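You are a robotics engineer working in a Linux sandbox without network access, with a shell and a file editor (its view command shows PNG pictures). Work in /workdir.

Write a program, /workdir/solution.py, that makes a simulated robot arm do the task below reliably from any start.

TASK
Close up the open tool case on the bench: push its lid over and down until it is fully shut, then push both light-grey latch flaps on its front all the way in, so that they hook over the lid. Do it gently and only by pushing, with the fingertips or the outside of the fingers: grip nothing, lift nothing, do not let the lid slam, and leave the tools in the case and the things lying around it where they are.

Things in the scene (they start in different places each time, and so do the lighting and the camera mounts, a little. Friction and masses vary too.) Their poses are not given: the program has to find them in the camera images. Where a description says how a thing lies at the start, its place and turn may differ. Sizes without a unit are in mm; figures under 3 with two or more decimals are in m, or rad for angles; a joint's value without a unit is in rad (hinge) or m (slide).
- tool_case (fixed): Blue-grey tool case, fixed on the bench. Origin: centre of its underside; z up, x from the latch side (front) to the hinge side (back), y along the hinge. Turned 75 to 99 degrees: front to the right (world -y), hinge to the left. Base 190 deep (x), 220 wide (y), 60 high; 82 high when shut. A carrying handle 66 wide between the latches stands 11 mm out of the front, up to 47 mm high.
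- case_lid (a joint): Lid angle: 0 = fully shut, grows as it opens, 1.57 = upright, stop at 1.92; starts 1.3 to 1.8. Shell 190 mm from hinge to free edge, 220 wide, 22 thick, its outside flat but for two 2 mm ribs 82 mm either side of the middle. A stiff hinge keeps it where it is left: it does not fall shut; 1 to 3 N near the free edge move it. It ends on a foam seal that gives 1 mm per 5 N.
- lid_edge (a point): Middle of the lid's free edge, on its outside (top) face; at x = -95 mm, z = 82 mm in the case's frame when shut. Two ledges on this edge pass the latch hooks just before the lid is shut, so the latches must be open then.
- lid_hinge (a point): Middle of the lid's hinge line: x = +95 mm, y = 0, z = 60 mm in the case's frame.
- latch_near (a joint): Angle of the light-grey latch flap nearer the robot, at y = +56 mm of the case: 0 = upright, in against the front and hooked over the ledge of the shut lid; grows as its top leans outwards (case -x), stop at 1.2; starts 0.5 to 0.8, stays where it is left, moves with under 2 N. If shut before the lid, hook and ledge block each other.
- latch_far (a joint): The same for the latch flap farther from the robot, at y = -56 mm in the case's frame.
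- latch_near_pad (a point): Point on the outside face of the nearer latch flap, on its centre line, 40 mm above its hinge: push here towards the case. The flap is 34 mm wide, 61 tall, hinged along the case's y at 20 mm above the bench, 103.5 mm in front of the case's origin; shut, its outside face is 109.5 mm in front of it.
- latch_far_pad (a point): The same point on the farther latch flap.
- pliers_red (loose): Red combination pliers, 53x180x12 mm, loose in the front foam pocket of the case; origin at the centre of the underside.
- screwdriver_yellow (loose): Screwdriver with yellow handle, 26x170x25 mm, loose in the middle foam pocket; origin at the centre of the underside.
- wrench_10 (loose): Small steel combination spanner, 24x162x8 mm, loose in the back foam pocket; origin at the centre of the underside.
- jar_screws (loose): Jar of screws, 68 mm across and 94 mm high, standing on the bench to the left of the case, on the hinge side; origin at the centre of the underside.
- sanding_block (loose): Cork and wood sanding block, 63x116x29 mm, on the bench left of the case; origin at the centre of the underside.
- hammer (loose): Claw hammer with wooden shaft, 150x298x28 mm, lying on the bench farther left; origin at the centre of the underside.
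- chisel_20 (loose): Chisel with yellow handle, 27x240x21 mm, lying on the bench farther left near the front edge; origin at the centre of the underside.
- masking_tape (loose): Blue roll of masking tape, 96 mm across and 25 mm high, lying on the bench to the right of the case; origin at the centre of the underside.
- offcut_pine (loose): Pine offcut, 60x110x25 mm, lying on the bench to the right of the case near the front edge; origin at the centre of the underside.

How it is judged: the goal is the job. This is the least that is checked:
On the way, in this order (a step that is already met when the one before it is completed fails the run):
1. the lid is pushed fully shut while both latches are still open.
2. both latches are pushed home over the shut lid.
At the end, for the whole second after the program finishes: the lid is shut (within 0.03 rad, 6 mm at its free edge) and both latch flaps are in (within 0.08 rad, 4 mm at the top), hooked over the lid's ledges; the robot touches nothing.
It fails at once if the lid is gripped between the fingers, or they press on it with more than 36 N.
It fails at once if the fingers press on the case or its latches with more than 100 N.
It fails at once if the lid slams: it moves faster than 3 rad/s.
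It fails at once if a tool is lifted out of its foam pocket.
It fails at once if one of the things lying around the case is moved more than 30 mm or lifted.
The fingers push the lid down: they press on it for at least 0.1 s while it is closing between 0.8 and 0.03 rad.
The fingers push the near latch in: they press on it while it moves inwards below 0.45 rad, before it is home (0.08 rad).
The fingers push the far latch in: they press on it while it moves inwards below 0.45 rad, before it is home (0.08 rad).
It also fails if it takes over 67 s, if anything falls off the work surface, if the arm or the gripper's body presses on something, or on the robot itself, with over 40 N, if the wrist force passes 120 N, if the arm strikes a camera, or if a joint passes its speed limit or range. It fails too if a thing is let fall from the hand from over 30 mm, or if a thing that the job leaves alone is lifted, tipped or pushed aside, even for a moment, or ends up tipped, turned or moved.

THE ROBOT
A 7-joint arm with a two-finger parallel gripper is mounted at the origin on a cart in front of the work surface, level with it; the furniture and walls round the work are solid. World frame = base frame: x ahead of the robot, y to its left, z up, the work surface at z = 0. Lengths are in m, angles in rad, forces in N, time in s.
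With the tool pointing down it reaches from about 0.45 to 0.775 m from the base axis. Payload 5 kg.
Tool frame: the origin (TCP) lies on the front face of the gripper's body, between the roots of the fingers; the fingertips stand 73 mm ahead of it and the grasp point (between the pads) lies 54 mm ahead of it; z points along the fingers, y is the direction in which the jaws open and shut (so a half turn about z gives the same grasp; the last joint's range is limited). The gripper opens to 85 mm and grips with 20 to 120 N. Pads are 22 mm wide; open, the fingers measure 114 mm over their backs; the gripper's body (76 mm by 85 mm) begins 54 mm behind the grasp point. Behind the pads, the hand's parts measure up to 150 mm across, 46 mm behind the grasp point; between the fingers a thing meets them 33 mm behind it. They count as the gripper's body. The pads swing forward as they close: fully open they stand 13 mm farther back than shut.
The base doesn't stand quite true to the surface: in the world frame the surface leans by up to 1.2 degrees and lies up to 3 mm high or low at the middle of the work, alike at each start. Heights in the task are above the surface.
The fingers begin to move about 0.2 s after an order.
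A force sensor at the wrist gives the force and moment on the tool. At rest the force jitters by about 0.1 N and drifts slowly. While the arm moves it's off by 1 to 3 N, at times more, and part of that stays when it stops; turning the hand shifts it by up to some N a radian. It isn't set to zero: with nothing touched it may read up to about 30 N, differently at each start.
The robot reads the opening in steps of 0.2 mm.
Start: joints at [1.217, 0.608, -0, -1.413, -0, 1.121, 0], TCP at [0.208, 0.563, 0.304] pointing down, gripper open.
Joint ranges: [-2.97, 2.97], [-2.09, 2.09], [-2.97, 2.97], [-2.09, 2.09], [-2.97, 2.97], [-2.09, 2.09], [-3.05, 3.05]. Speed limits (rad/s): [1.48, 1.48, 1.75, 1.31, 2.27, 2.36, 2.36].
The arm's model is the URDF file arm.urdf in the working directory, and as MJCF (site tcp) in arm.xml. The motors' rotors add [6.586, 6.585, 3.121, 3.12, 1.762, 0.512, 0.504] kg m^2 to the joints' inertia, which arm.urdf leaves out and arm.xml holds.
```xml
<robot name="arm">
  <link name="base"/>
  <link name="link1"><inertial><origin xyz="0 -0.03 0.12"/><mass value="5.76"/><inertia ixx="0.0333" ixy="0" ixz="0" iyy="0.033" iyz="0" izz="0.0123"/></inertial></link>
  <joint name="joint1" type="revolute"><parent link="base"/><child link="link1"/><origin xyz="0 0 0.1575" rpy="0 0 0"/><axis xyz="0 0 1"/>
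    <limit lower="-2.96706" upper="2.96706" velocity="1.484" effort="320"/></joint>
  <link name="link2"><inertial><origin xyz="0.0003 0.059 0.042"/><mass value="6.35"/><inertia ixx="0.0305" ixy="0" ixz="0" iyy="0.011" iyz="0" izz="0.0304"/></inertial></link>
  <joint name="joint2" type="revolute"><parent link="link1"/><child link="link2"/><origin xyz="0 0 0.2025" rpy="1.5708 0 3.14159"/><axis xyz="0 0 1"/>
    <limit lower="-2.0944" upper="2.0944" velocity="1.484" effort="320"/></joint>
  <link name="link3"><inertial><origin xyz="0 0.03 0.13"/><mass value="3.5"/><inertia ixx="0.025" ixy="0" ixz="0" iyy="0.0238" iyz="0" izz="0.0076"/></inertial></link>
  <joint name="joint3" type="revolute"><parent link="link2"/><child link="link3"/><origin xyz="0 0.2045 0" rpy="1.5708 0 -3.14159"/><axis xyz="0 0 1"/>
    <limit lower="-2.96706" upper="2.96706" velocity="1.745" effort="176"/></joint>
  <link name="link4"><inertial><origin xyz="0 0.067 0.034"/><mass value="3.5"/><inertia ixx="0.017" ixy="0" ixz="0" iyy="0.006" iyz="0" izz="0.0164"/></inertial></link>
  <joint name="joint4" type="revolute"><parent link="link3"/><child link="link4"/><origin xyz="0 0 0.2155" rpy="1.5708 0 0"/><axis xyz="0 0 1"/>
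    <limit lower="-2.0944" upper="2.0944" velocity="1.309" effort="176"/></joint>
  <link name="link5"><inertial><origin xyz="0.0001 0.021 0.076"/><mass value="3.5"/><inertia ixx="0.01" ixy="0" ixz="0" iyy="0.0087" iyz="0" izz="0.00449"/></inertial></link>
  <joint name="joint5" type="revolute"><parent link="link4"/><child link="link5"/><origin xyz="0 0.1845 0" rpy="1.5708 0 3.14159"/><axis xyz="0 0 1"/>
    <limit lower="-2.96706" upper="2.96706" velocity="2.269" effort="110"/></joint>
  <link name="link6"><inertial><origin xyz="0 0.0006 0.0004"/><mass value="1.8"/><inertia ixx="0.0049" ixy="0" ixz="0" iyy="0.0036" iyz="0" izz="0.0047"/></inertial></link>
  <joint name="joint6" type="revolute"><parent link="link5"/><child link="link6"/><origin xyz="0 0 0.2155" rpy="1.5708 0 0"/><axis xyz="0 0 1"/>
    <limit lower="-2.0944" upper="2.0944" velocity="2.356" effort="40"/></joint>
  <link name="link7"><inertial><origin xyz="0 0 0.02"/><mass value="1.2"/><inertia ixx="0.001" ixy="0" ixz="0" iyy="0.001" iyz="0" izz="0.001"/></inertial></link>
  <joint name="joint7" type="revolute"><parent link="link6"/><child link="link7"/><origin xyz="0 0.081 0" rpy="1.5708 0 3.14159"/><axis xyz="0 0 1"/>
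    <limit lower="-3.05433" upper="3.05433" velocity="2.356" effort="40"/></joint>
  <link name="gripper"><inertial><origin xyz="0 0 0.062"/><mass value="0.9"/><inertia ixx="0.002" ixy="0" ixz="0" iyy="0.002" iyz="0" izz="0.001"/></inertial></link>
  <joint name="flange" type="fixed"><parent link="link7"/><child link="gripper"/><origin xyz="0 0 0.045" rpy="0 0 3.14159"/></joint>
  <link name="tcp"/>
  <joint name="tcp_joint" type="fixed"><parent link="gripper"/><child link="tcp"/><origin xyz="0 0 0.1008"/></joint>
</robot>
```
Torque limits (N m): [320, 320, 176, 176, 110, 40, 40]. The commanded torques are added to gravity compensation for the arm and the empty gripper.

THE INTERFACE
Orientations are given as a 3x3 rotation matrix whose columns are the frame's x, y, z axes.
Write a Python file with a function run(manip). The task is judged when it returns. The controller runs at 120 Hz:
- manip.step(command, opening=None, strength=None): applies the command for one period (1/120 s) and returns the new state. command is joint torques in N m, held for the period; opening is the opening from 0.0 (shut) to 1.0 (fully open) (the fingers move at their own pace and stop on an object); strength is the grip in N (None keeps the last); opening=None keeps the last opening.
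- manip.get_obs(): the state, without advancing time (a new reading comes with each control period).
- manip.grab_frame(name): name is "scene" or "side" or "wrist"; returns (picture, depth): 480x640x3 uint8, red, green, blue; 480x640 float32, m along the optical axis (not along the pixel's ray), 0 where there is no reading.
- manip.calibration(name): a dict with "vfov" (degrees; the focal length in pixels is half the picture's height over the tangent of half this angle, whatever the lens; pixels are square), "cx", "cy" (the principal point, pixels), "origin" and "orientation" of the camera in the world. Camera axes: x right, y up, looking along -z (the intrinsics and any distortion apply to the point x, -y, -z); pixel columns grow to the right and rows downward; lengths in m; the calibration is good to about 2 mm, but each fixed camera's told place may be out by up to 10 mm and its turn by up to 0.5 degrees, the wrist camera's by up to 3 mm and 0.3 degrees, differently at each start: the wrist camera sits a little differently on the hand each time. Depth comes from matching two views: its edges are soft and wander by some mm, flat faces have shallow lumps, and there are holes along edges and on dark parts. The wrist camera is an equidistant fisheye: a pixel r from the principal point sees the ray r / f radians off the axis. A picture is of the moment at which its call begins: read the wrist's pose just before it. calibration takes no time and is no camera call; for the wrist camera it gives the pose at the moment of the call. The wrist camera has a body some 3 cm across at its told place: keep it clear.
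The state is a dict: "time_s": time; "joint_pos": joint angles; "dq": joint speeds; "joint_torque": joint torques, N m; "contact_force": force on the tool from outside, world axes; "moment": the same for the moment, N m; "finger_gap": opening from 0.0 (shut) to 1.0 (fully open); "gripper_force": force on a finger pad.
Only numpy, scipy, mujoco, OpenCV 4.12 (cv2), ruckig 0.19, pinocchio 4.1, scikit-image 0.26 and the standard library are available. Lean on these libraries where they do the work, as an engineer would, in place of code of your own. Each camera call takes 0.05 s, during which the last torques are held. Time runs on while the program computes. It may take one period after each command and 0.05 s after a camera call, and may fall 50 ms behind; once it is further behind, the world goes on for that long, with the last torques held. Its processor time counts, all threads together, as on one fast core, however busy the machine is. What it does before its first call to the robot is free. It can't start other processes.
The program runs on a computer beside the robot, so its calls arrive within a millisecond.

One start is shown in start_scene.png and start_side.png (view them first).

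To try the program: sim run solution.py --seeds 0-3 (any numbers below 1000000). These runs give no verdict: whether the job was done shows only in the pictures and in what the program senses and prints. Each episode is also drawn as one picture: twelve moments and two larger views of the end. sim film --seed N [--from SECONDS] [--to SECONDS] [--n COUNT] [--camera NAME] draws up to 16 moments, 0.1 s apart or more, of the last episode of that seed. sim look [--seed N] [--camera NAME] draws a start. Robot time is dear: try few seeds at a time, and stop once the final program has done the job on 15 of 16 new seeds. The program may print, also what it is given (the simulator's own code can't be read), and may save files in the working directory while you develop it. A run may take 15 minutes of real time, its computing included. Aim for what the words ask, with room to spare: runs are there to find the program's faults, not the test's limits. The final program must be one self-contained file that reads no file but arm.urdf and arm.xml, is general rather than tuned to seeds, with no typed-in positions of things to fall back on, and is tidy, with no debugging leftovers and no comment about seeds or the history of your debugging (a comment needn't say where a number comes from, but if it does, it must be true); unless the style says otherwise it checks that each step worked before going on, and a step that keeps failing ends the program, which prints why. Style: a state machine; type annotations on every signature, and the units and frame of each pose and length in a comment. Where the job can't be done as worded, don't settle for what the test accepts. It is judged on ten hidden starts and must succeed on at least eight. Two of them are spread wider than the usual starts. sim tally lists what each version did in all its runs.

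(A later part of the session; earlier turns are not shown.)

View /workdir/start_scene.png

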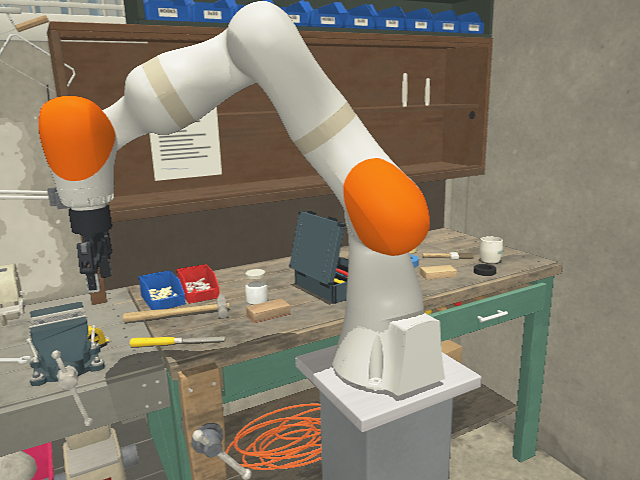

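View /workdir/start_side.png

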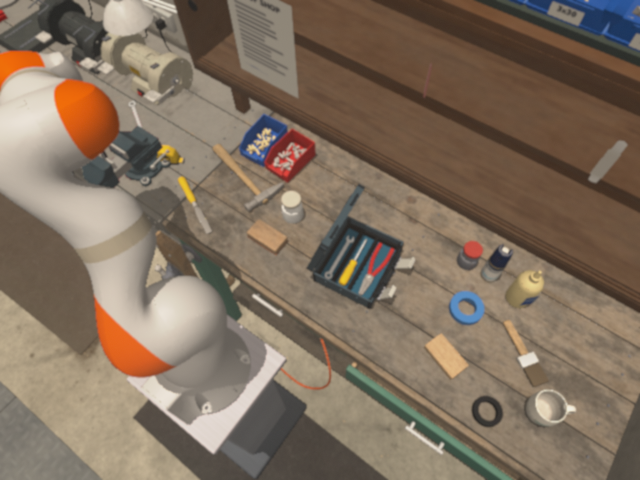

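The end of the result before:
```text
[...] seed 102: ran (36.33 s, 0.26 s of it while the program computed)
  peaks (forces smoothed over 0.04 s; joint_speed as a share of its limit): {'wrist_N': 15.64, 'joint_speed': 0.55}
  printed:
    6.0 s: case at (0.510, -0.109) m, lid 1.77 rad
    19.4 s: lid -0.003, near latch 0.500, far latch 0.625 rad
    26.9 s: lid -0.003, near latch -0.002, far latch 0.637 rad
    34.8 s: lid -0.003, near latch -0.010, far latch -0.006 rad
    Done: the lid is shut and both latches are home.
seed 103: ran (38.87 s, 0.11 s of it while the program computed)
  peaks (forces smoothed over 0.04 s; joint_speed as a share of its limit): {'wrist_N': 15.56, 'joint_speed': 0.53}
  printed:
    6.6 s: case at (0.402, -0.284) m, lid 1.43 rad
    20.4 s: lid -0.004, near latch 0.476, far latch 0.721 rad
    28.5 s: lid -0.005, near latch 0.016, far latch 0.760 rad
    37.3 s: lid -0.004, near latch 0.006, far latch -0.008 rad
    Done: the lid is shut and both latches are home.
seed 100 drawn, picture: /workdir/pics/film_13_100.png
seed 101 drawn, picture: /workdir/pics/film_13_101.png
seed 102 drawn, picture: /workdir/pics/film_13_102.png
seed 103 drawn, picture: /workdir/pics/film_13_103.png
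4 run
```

```bash
cd /workdir; cat > ends.py <<'E'
import cv2,glob,sys,numpy as np
ims=[cv2.imread(glob.glob(f'pics/film_*_{s}.png')[-1])[675:] for s in sys.argv[1:]]
cv2.imwrite('pics/a.png',np.vstack([np.hstack(ims[i:i+2]) for i in range(0,len(ims),2)]))
E
python ends.py 100 101 102 103; sim film --seed 100 --from 7 --to 35 --n 16 --camera wrist
```

View /workdir/pics/a.png

```text
picture: /workdir/pics/part_1_100.png
```

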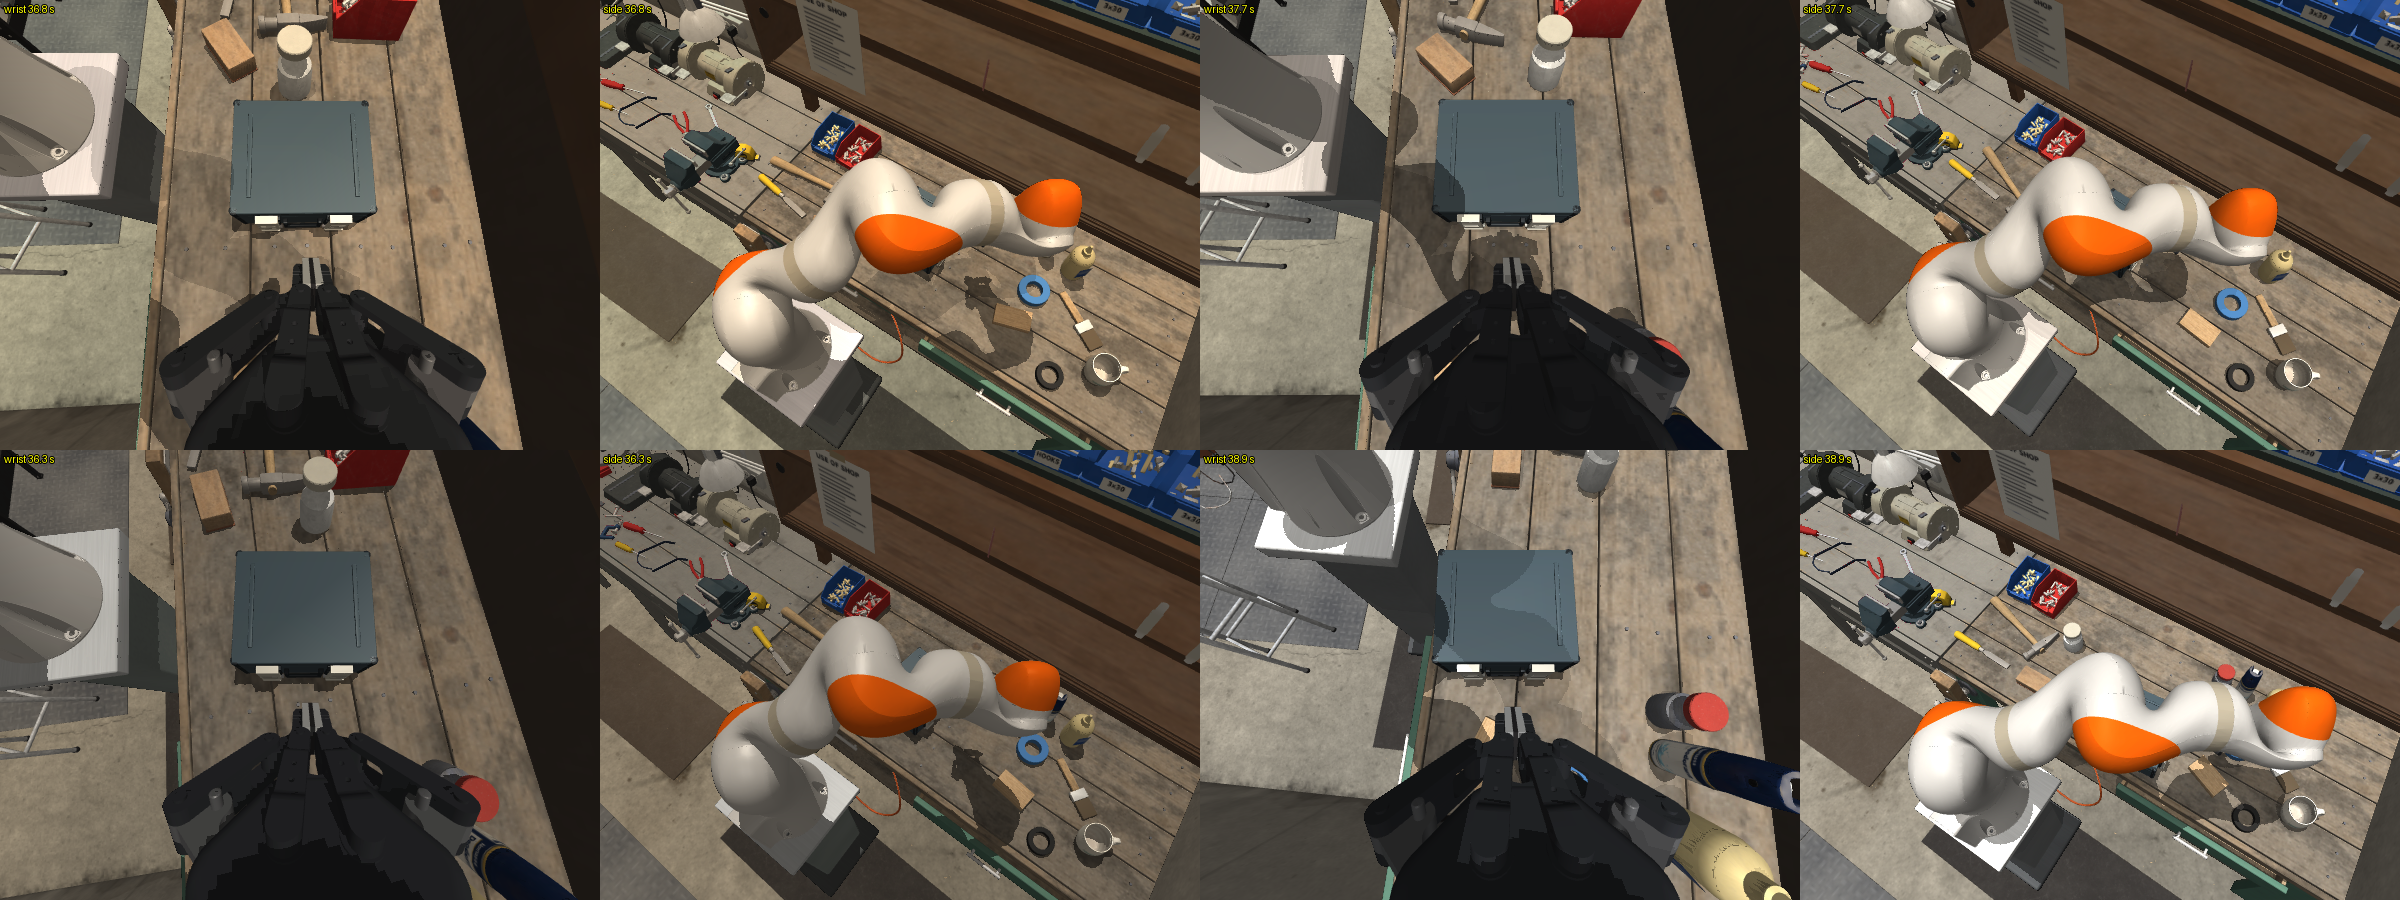

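View /workdir/pics/part_1_100.png

```bash
cd /workdir; sim run solution.py --seeds 104-109; python ends.py 104 105 106 107 108 109
```

View /workdir/pics/a.png

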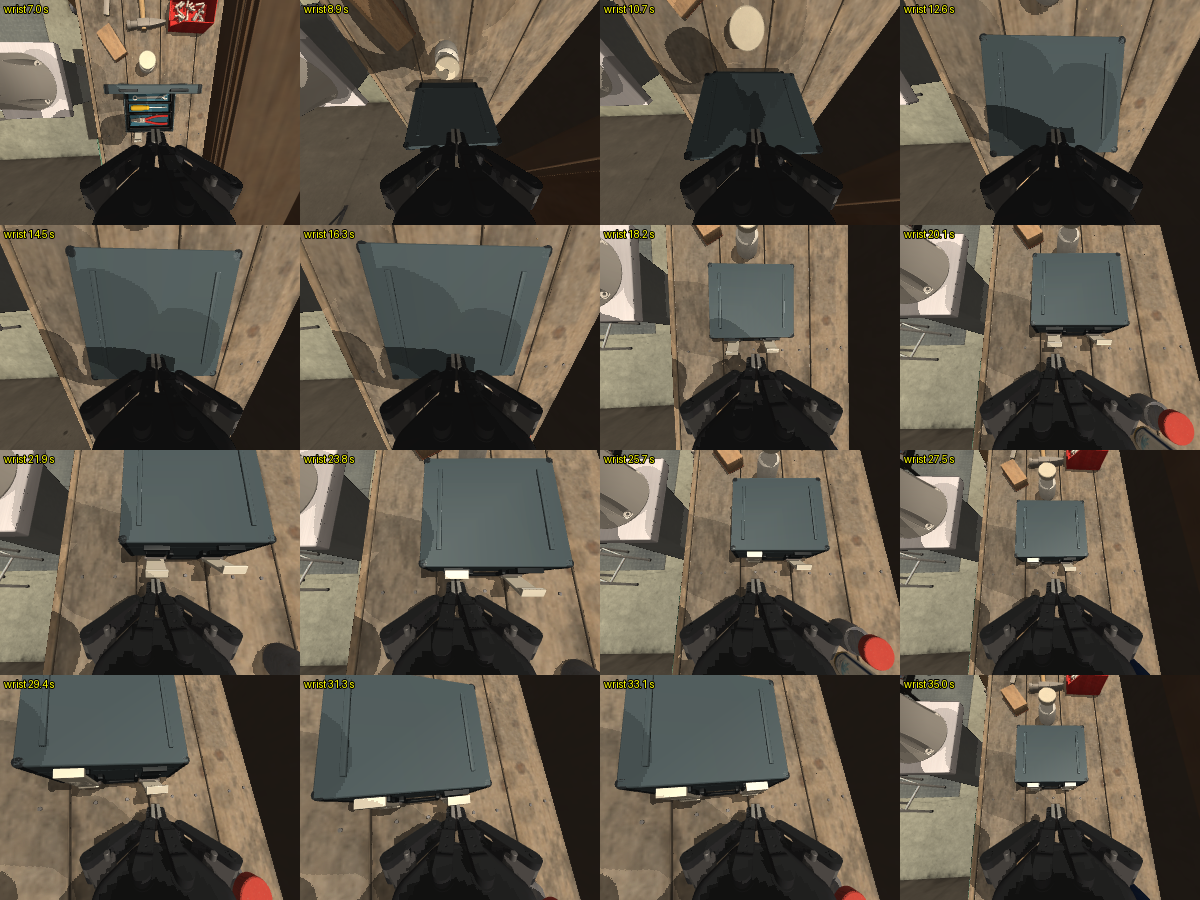

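```text
seed 104: ran (37.38 s, 0.28 s of it while the program computed)
  peaks (forces smoothed over 0.04 s; joint_speed as a share of its limit): {'wrist_N': 15.51, 'joint_speed': 0.55}
  printed:
    6.3 s: case at (0.483, -0.183) m, lid 1.49 rad
    19.2 s: lid -0.004, near latch 0.509, far latch 0.714 rad
    27.3 s: lid -0.003, near latch -0.007, far latch 0.697 rad
    35.8 s: lid -0.004, near latch 0.000, far latch 0.021 rad
    Done: the lid is shut and both latches are home.
seed 105: ran (37.06 s, 0.19 s of it while the program computed)
  peaks (forces smoothed over 0.04 s; joint_speed as a share of its limit): {'wrist_N': 15.56, 'joint_speed': 0.55}
  printed:
    6.0 s: case at (0.499, -0.096) m, lid 1.53 rad
    19.3 s: lid -0.004, near latch 0.629, far latch 0.649 rad
    27.4 s: lid -0.006, near latch 0.014, far latch 0.611 rad
    35.5 s: lid -0.005, near latch 0.007, far latch -0.011 rad
    Done: the lid is shut and both latches are home.
seed 106: ran (38.33 s, 0.23 s of it while the program computed)
  peaks (forces smoothed over 0.04 s; joint_speed as a share of its limit): {'wrist_N': 15.15, 'joint_speed': 0.54}
  printed:
    6.6 s: case at (0.398, -0.280) m, lid 1.66 rad
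    20.7 s: lid -0.003, near latch 0.589, far latch 0.628 rad
    28.7 s: lid -0.004, near latch 0.022, far latch 0.621 rad
    36.8 s: lid -0.003, near latch -0.002, far latch -0.014 rad
    Done: the lid is shut and both latches are home.
seed 107: ran (36.48 s, 0.25 s of it while the program computed)
  peaks (forces smoothed over 0.04 s; joint_speed as a share of its limit): {'wrist_N': 15.82, 'joint_speed': 0.55}
  printed:
    6.3 s: case at (0.445, -0.171) m, lid 1.45 rad
    19.1 s: lid -0.001, near latch 0.576, far latch 0.487 rad
    27.1 s: lid -0.001, near latch 0.022, far latch 0.518 rad
    34.9 s: lid -0.001, near latch 0.024, far latch -0.000 rad
    Done: the lid is shut and both latches are home.
seed 108: ran (38.67 s, 0.16 s of it while the program computed)
  peaks (forces smoothed over 0.04 s; joint_speed as a share of its limit): {'wrist_N': 15.43, 'joint_speed': 0.51}
  printed:
    6.9 s: case at (0.466, -0.246) m, lid 1.48 rad
    20.5 s: lid -0.007, near latch 0.497, far latch 0.661 rad
    28.6 s: lid -0.008, near latch 0.001, far latch 0.672 rad
    37.1 s: lid -0.007, near latch 0.012, far latch -0.007 rad
    Done: the lid is shut and both latches are home.
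seed 109: ran (36.81 s, 0.21 s of it while the program computed)
  peaks (forces smoothed over 0.04 s; joint_speed as a share of its limit): {'wrist_N': 15.51, 'joint_speed': 0.55}
  printed:
    6.0 s: case at (0.493, -0.099) m, lid 1.69 rad
    19.5 s: lid -0.003, near latch 0.676, far latch 0.502 rad
    27.5 s: lid -0.002, near latch -0.020, far latch 0.504 rad
    35.2 s: lid -0.003, near latch -0.006, far latch 0.004 rad
    Done: the lid is shut and both latches are home.
seed 104 drawn, picture: /workdir/pics/film_19_104.png
seed 105 drawn, picture: /workdir/pics/film_19_105.png
seed 106 drawn, picture: /workdir/pics/film_19_106.png
seed 107 drawn, picture: /workdir/pics/film_19_107.png
seed 108 drawn, picture: /workdir/pics/film_19_108.png
seed 109 drawn, picture: /workdir/pics/film_19_109.png
6 run
```

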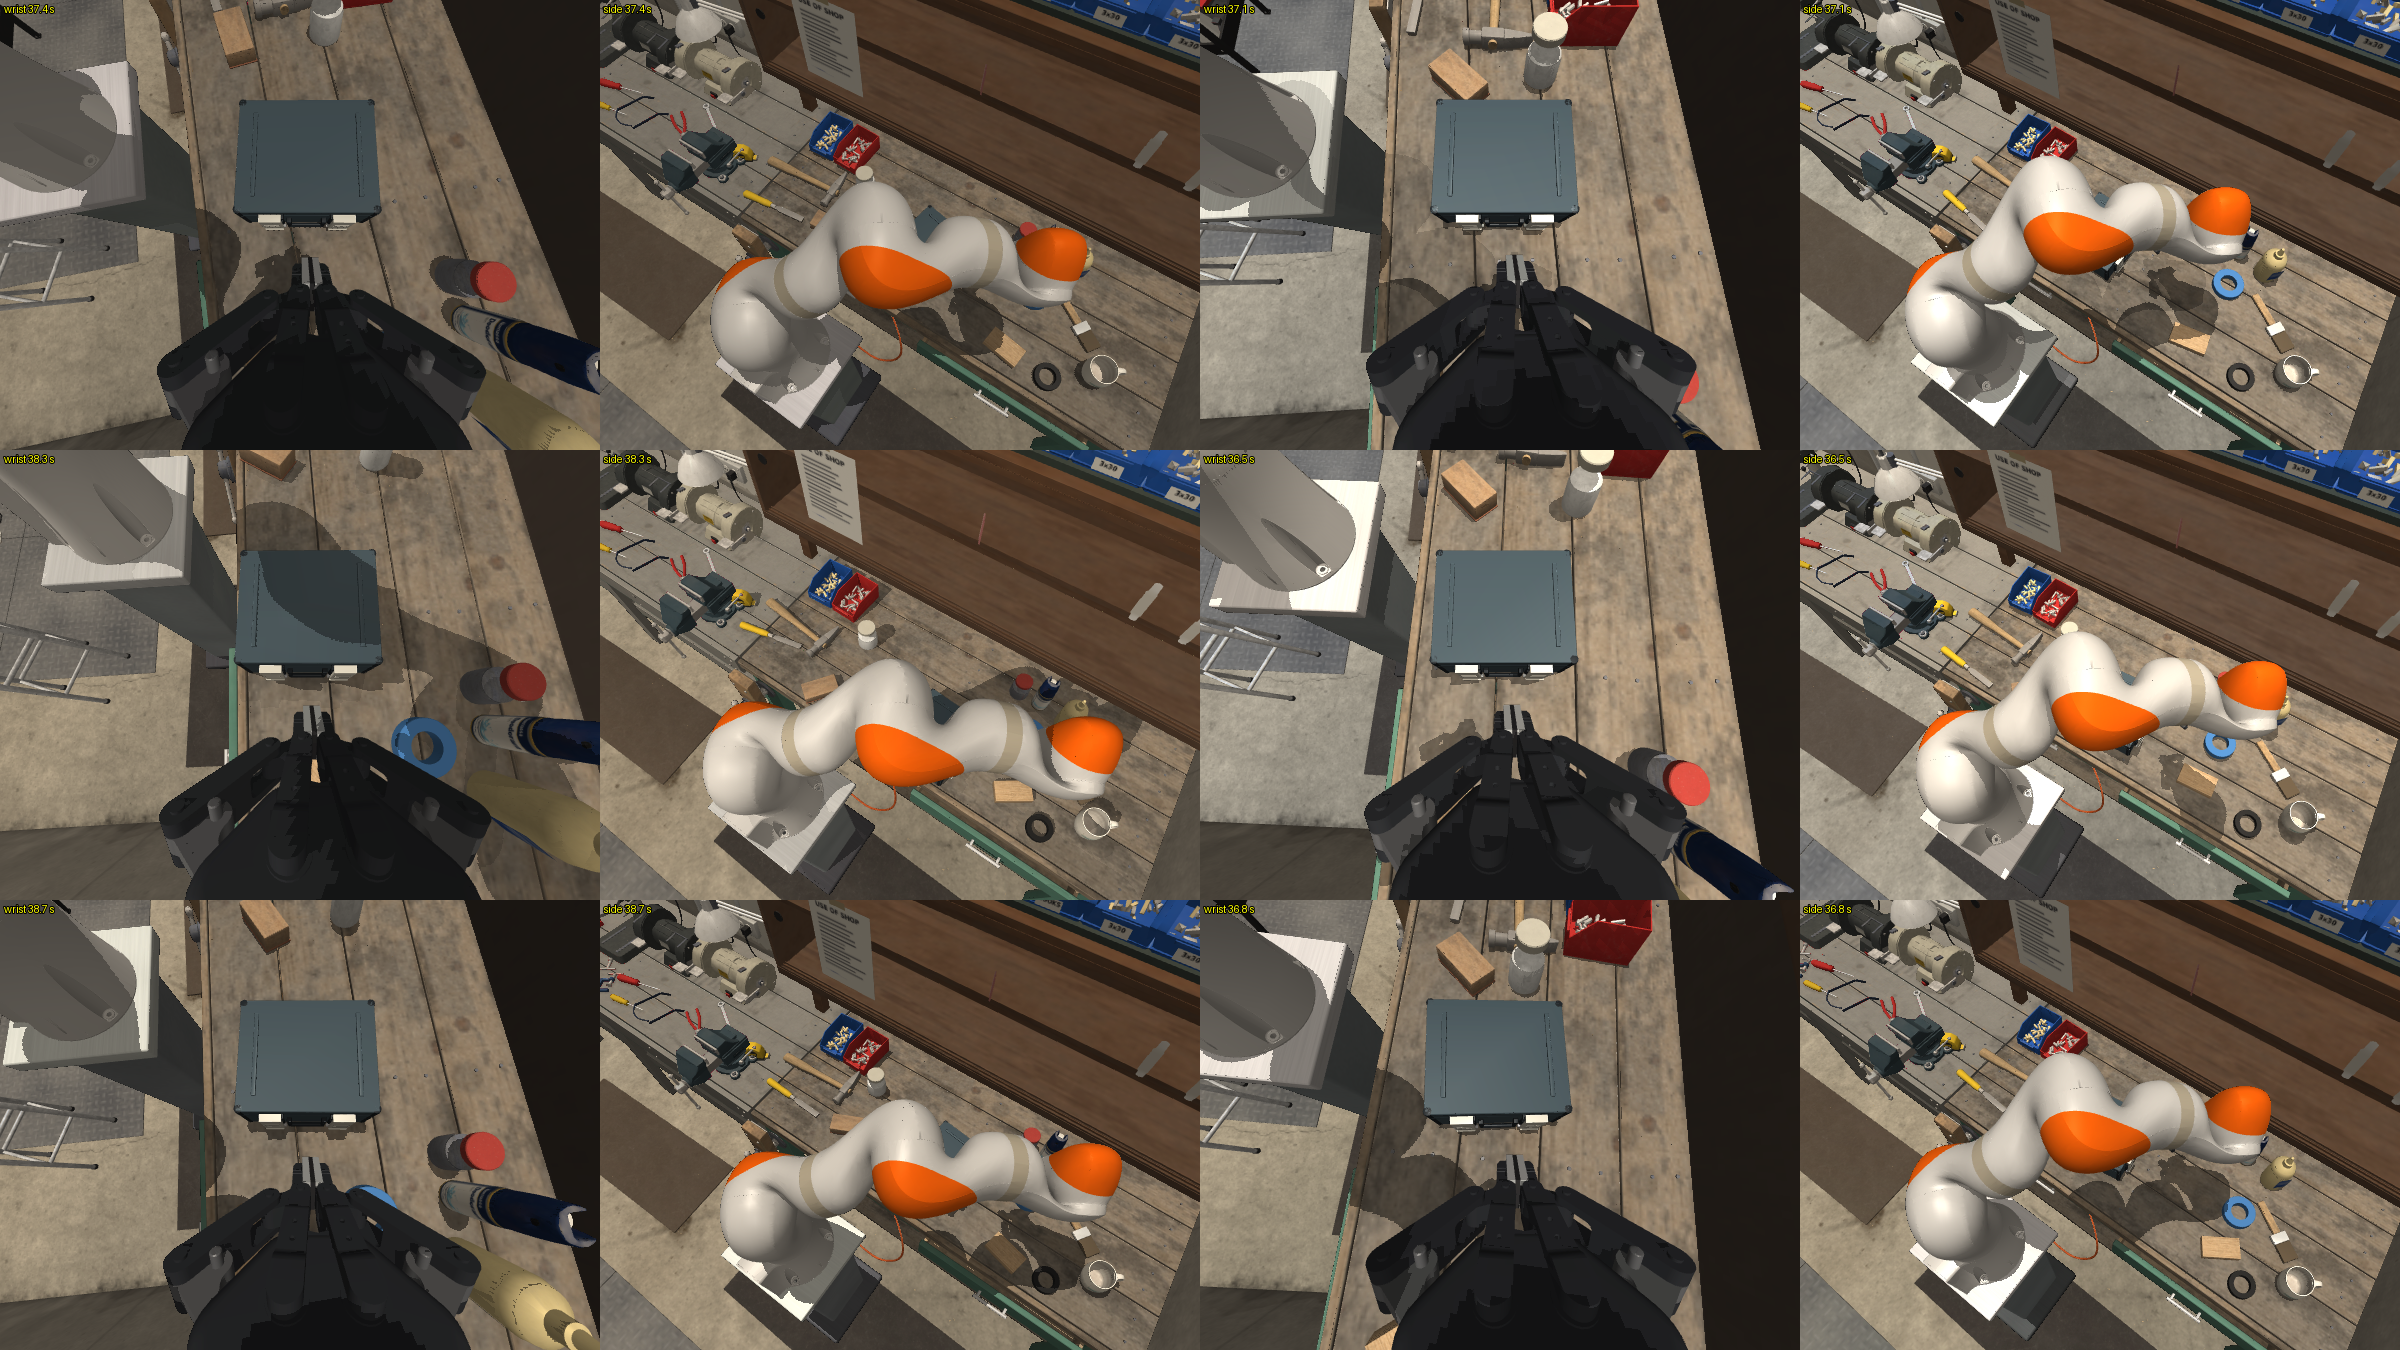

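```bash
cd /workdir; sim run solution.py --seeds 110-115; python ends.py 110 111 112 113 114 115; sim tally
```

View /workdir/pics/a.png

```text
seed 110: ran (37.36 s, 0.32 s of it while the program computed)
  peaks (forces smoothed over 0.04 s; joint_speed as a share of its limit): {'wrist_N': 15.26, 'joint_speed': 0.54}
  printed:
    6.2 s: case at (0.516, -0.148) m, lid 1.52 rad
    19.3 s: lid -0.001, near latch 0.696, far latch 0.645 rad
    27.6 s: lid -0.001, near latch 0.014, far latch 0.653 rad
    35.8 s: lid -0.002, near latch 0.021, far latch 0.001 rad
    Done: the lid is shut and both latches are home.
seed 111: ran (39.28 s, 0.2 s of it while the program computed)
  peaks (forces smoothed over 0.04 s; joint_speed as a share of its limit): {'wrist_N': 15.28, 'joint_speed': 0.52}
  printed:
    7.1 s: case at (0.478, -0.227) m, lid 1.46 rad
    20.9 s: lid -0.005, near latch 0.658, far latch 0.685 rad
    29.3 s: lid -0.004, near latch -0.002, far latch 0.672 rad
    37.7 s: lid -0.004, near latch 0.008, far latch -0.004 rad
    Done: the lid is shut and both latches are home.
seed 112: ran (37.23 s, 0.21 s of it while the program computed)
  peaks (forces smoothed over 0.04 s; joint_speed as a share of its limit): {'wrist_N': 14.97, 'joint_speed': 0.55}
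  printed:
    6.2 s: case at (0.457, -0.129) m, lid 1.40 rad
    18.9 s: lid -0.002, near latch 0.680, far latch 0.755 rad
    27.2 s: lid -0.003, near latch -0.006, far latch 0.759 rad
    35.7 s: lid -0.002, near latch -0.005, far latch 0.009 rad
    Done: the lid is shut and both latches are home.
seed 113: ran (42.08 s, 0.19 s of it while the program computed)
  peaks (forces smoothed over 0.04 s; joint_speed as a share of its limit): {'wrist_N': 15.63, 'joint_speed': 0.51}
  printed:
    8.8 s: case at (0.487, -0.312) m, lid 1.72 rad
    25.3 s: lid 0.002, near latch 0.694, far latch 0.516 rad
    33.1 s: lid 0.002, near latch 0.008, far latch 0.510 rad
    40.5 s: lid 0.001, near latch -0.006, far latch 0.016 rad
    Done: the lid is shut and both latches are home.
seed 114: ran (36.01 s, 0.15 s of it while the program computed)
  peaks (forces smoothed over 0.04 s; joint_speed as a share of its limit): {'wrist_N': 15.51, 'joint_speed': 0.55}
  printed:
    5.7 s: case at (0.504, -0.055) m, lid 1.30 rad
    17.9 s: lid -0.004, near latch 0.591, far latch 0.618 rad
    26.1 s: lid -0.004, near latch 0.013, far latch 0.636 rad
    34.5 s: lid -0.004, near latch 0.015, far latch 0.021 rad
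    Done: the lid is shut and both latches are home.
seed 115: ran (36.39 s, 0.13 s of it while the program computed)
  peaks (forces smoothed over 0.04 s; joint_speed as a share of its limit): {'wrist_N': 15.57, 'joint_speed': 0.52}
  printed:
    6.2 s: case at (0.482, -0.141) m, lid 1.62 rad
    19.2 s: lid -0.000, near latch 0.711, far latch 0.706 rad
    27.0 s: lid -0.000, near latch 0.002, far latch 0.731 rad
    34.8 s: lid -0.001, near latch 0.001, far latch -0.012 rad
    Done: the lid is shut and both latches are home.
seed 110 drawn, picture: /workdir/pics/film_25_110.png
seed 111 drawn, picture: /workdir/pics/film_25_111.png
seed 112 drawn, picture: /workdir/pics/film_25_112.png
seed 113 drawn, picture: /workdir/pics/film_25_113.png
seed 114 drawn, picture: /workdir/pics/film_25_114.png
seed 115 drawn, picture: /workdir/pics/film_25_115.png
6 run
version 1, probe0.py: 2 runs, on seeds 0-1; peak wrist force 0 N, highest fall 0 mm, largest shift of a thing to be left alone 0 mm
version 2, probe1.py: 2 runs, on seeds 3-4; peak wrist force 3 N, highest fall 0 mm, largest shift of a thing to be left alone 0 mm
version 3, dev.py: 1 runs, on seeds 4; peak wrist force 16 N, highest fall 0 mm, largest shift of a thing to be left alone 0 mm
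version 4, dev.py: 3 runs, on seeds 2,6,14; peak wrist force 15 N, highest fall 0 mm, largest shift of a thing to be left alone 0 mm
version 5, dev.py: 1 runs, on seeds 14; peak wrist force 16 N, highest fall 0 mm, largest shift of a thing to be left alone 0 mm
version 6, solution.py as it stands: 16 runs, on seeds 100-115; peak wrist force 16 N, highest fall 0 mm, largest shift of a thing to be left alone 0 mm
```

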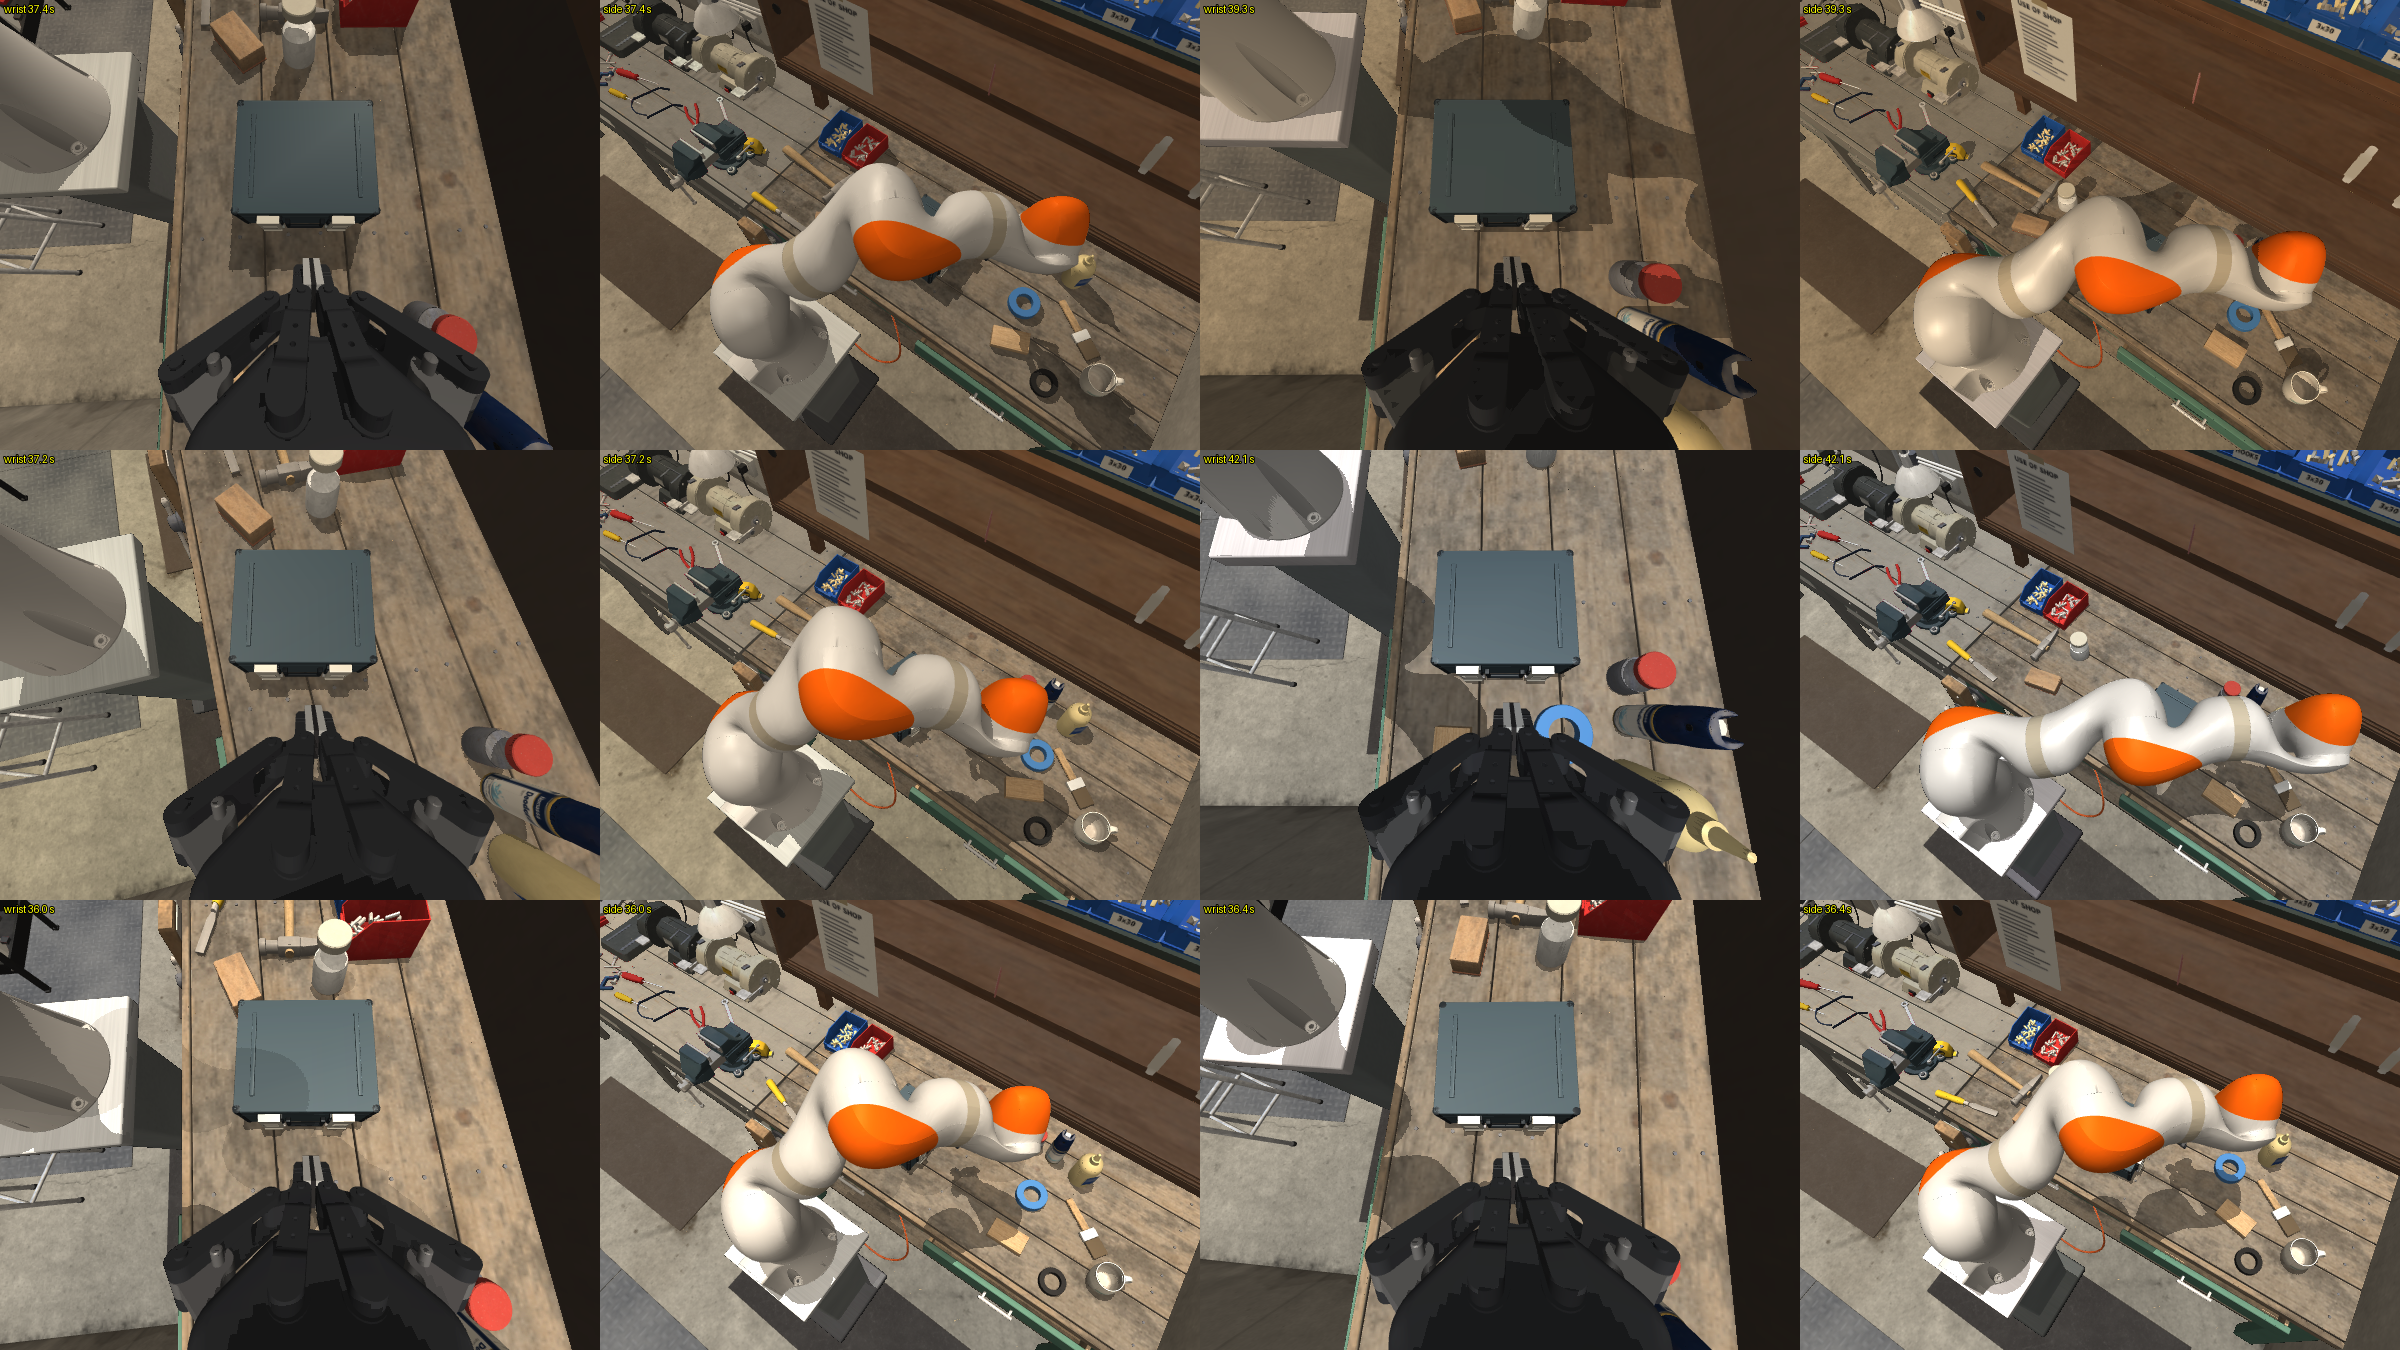

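```bash
cd /workdir; rm -rf dev.py tail.py probe?.py off?.py vis.py ends.py data __pycache__; ls; sim tally solution.py | tail -1; grep -n -i "seed\|debug\|open(" solution.py
```

```text
arm.urdf
arm.xml
pics
solution.py
start_scene.png
start_side.png
version 6, solution.py as it stands: 16 runs, on seeds 100-115; peak wrist force 16 N, highest fall 0 mm, largest shift of a thing to be left alone 0 mm
```

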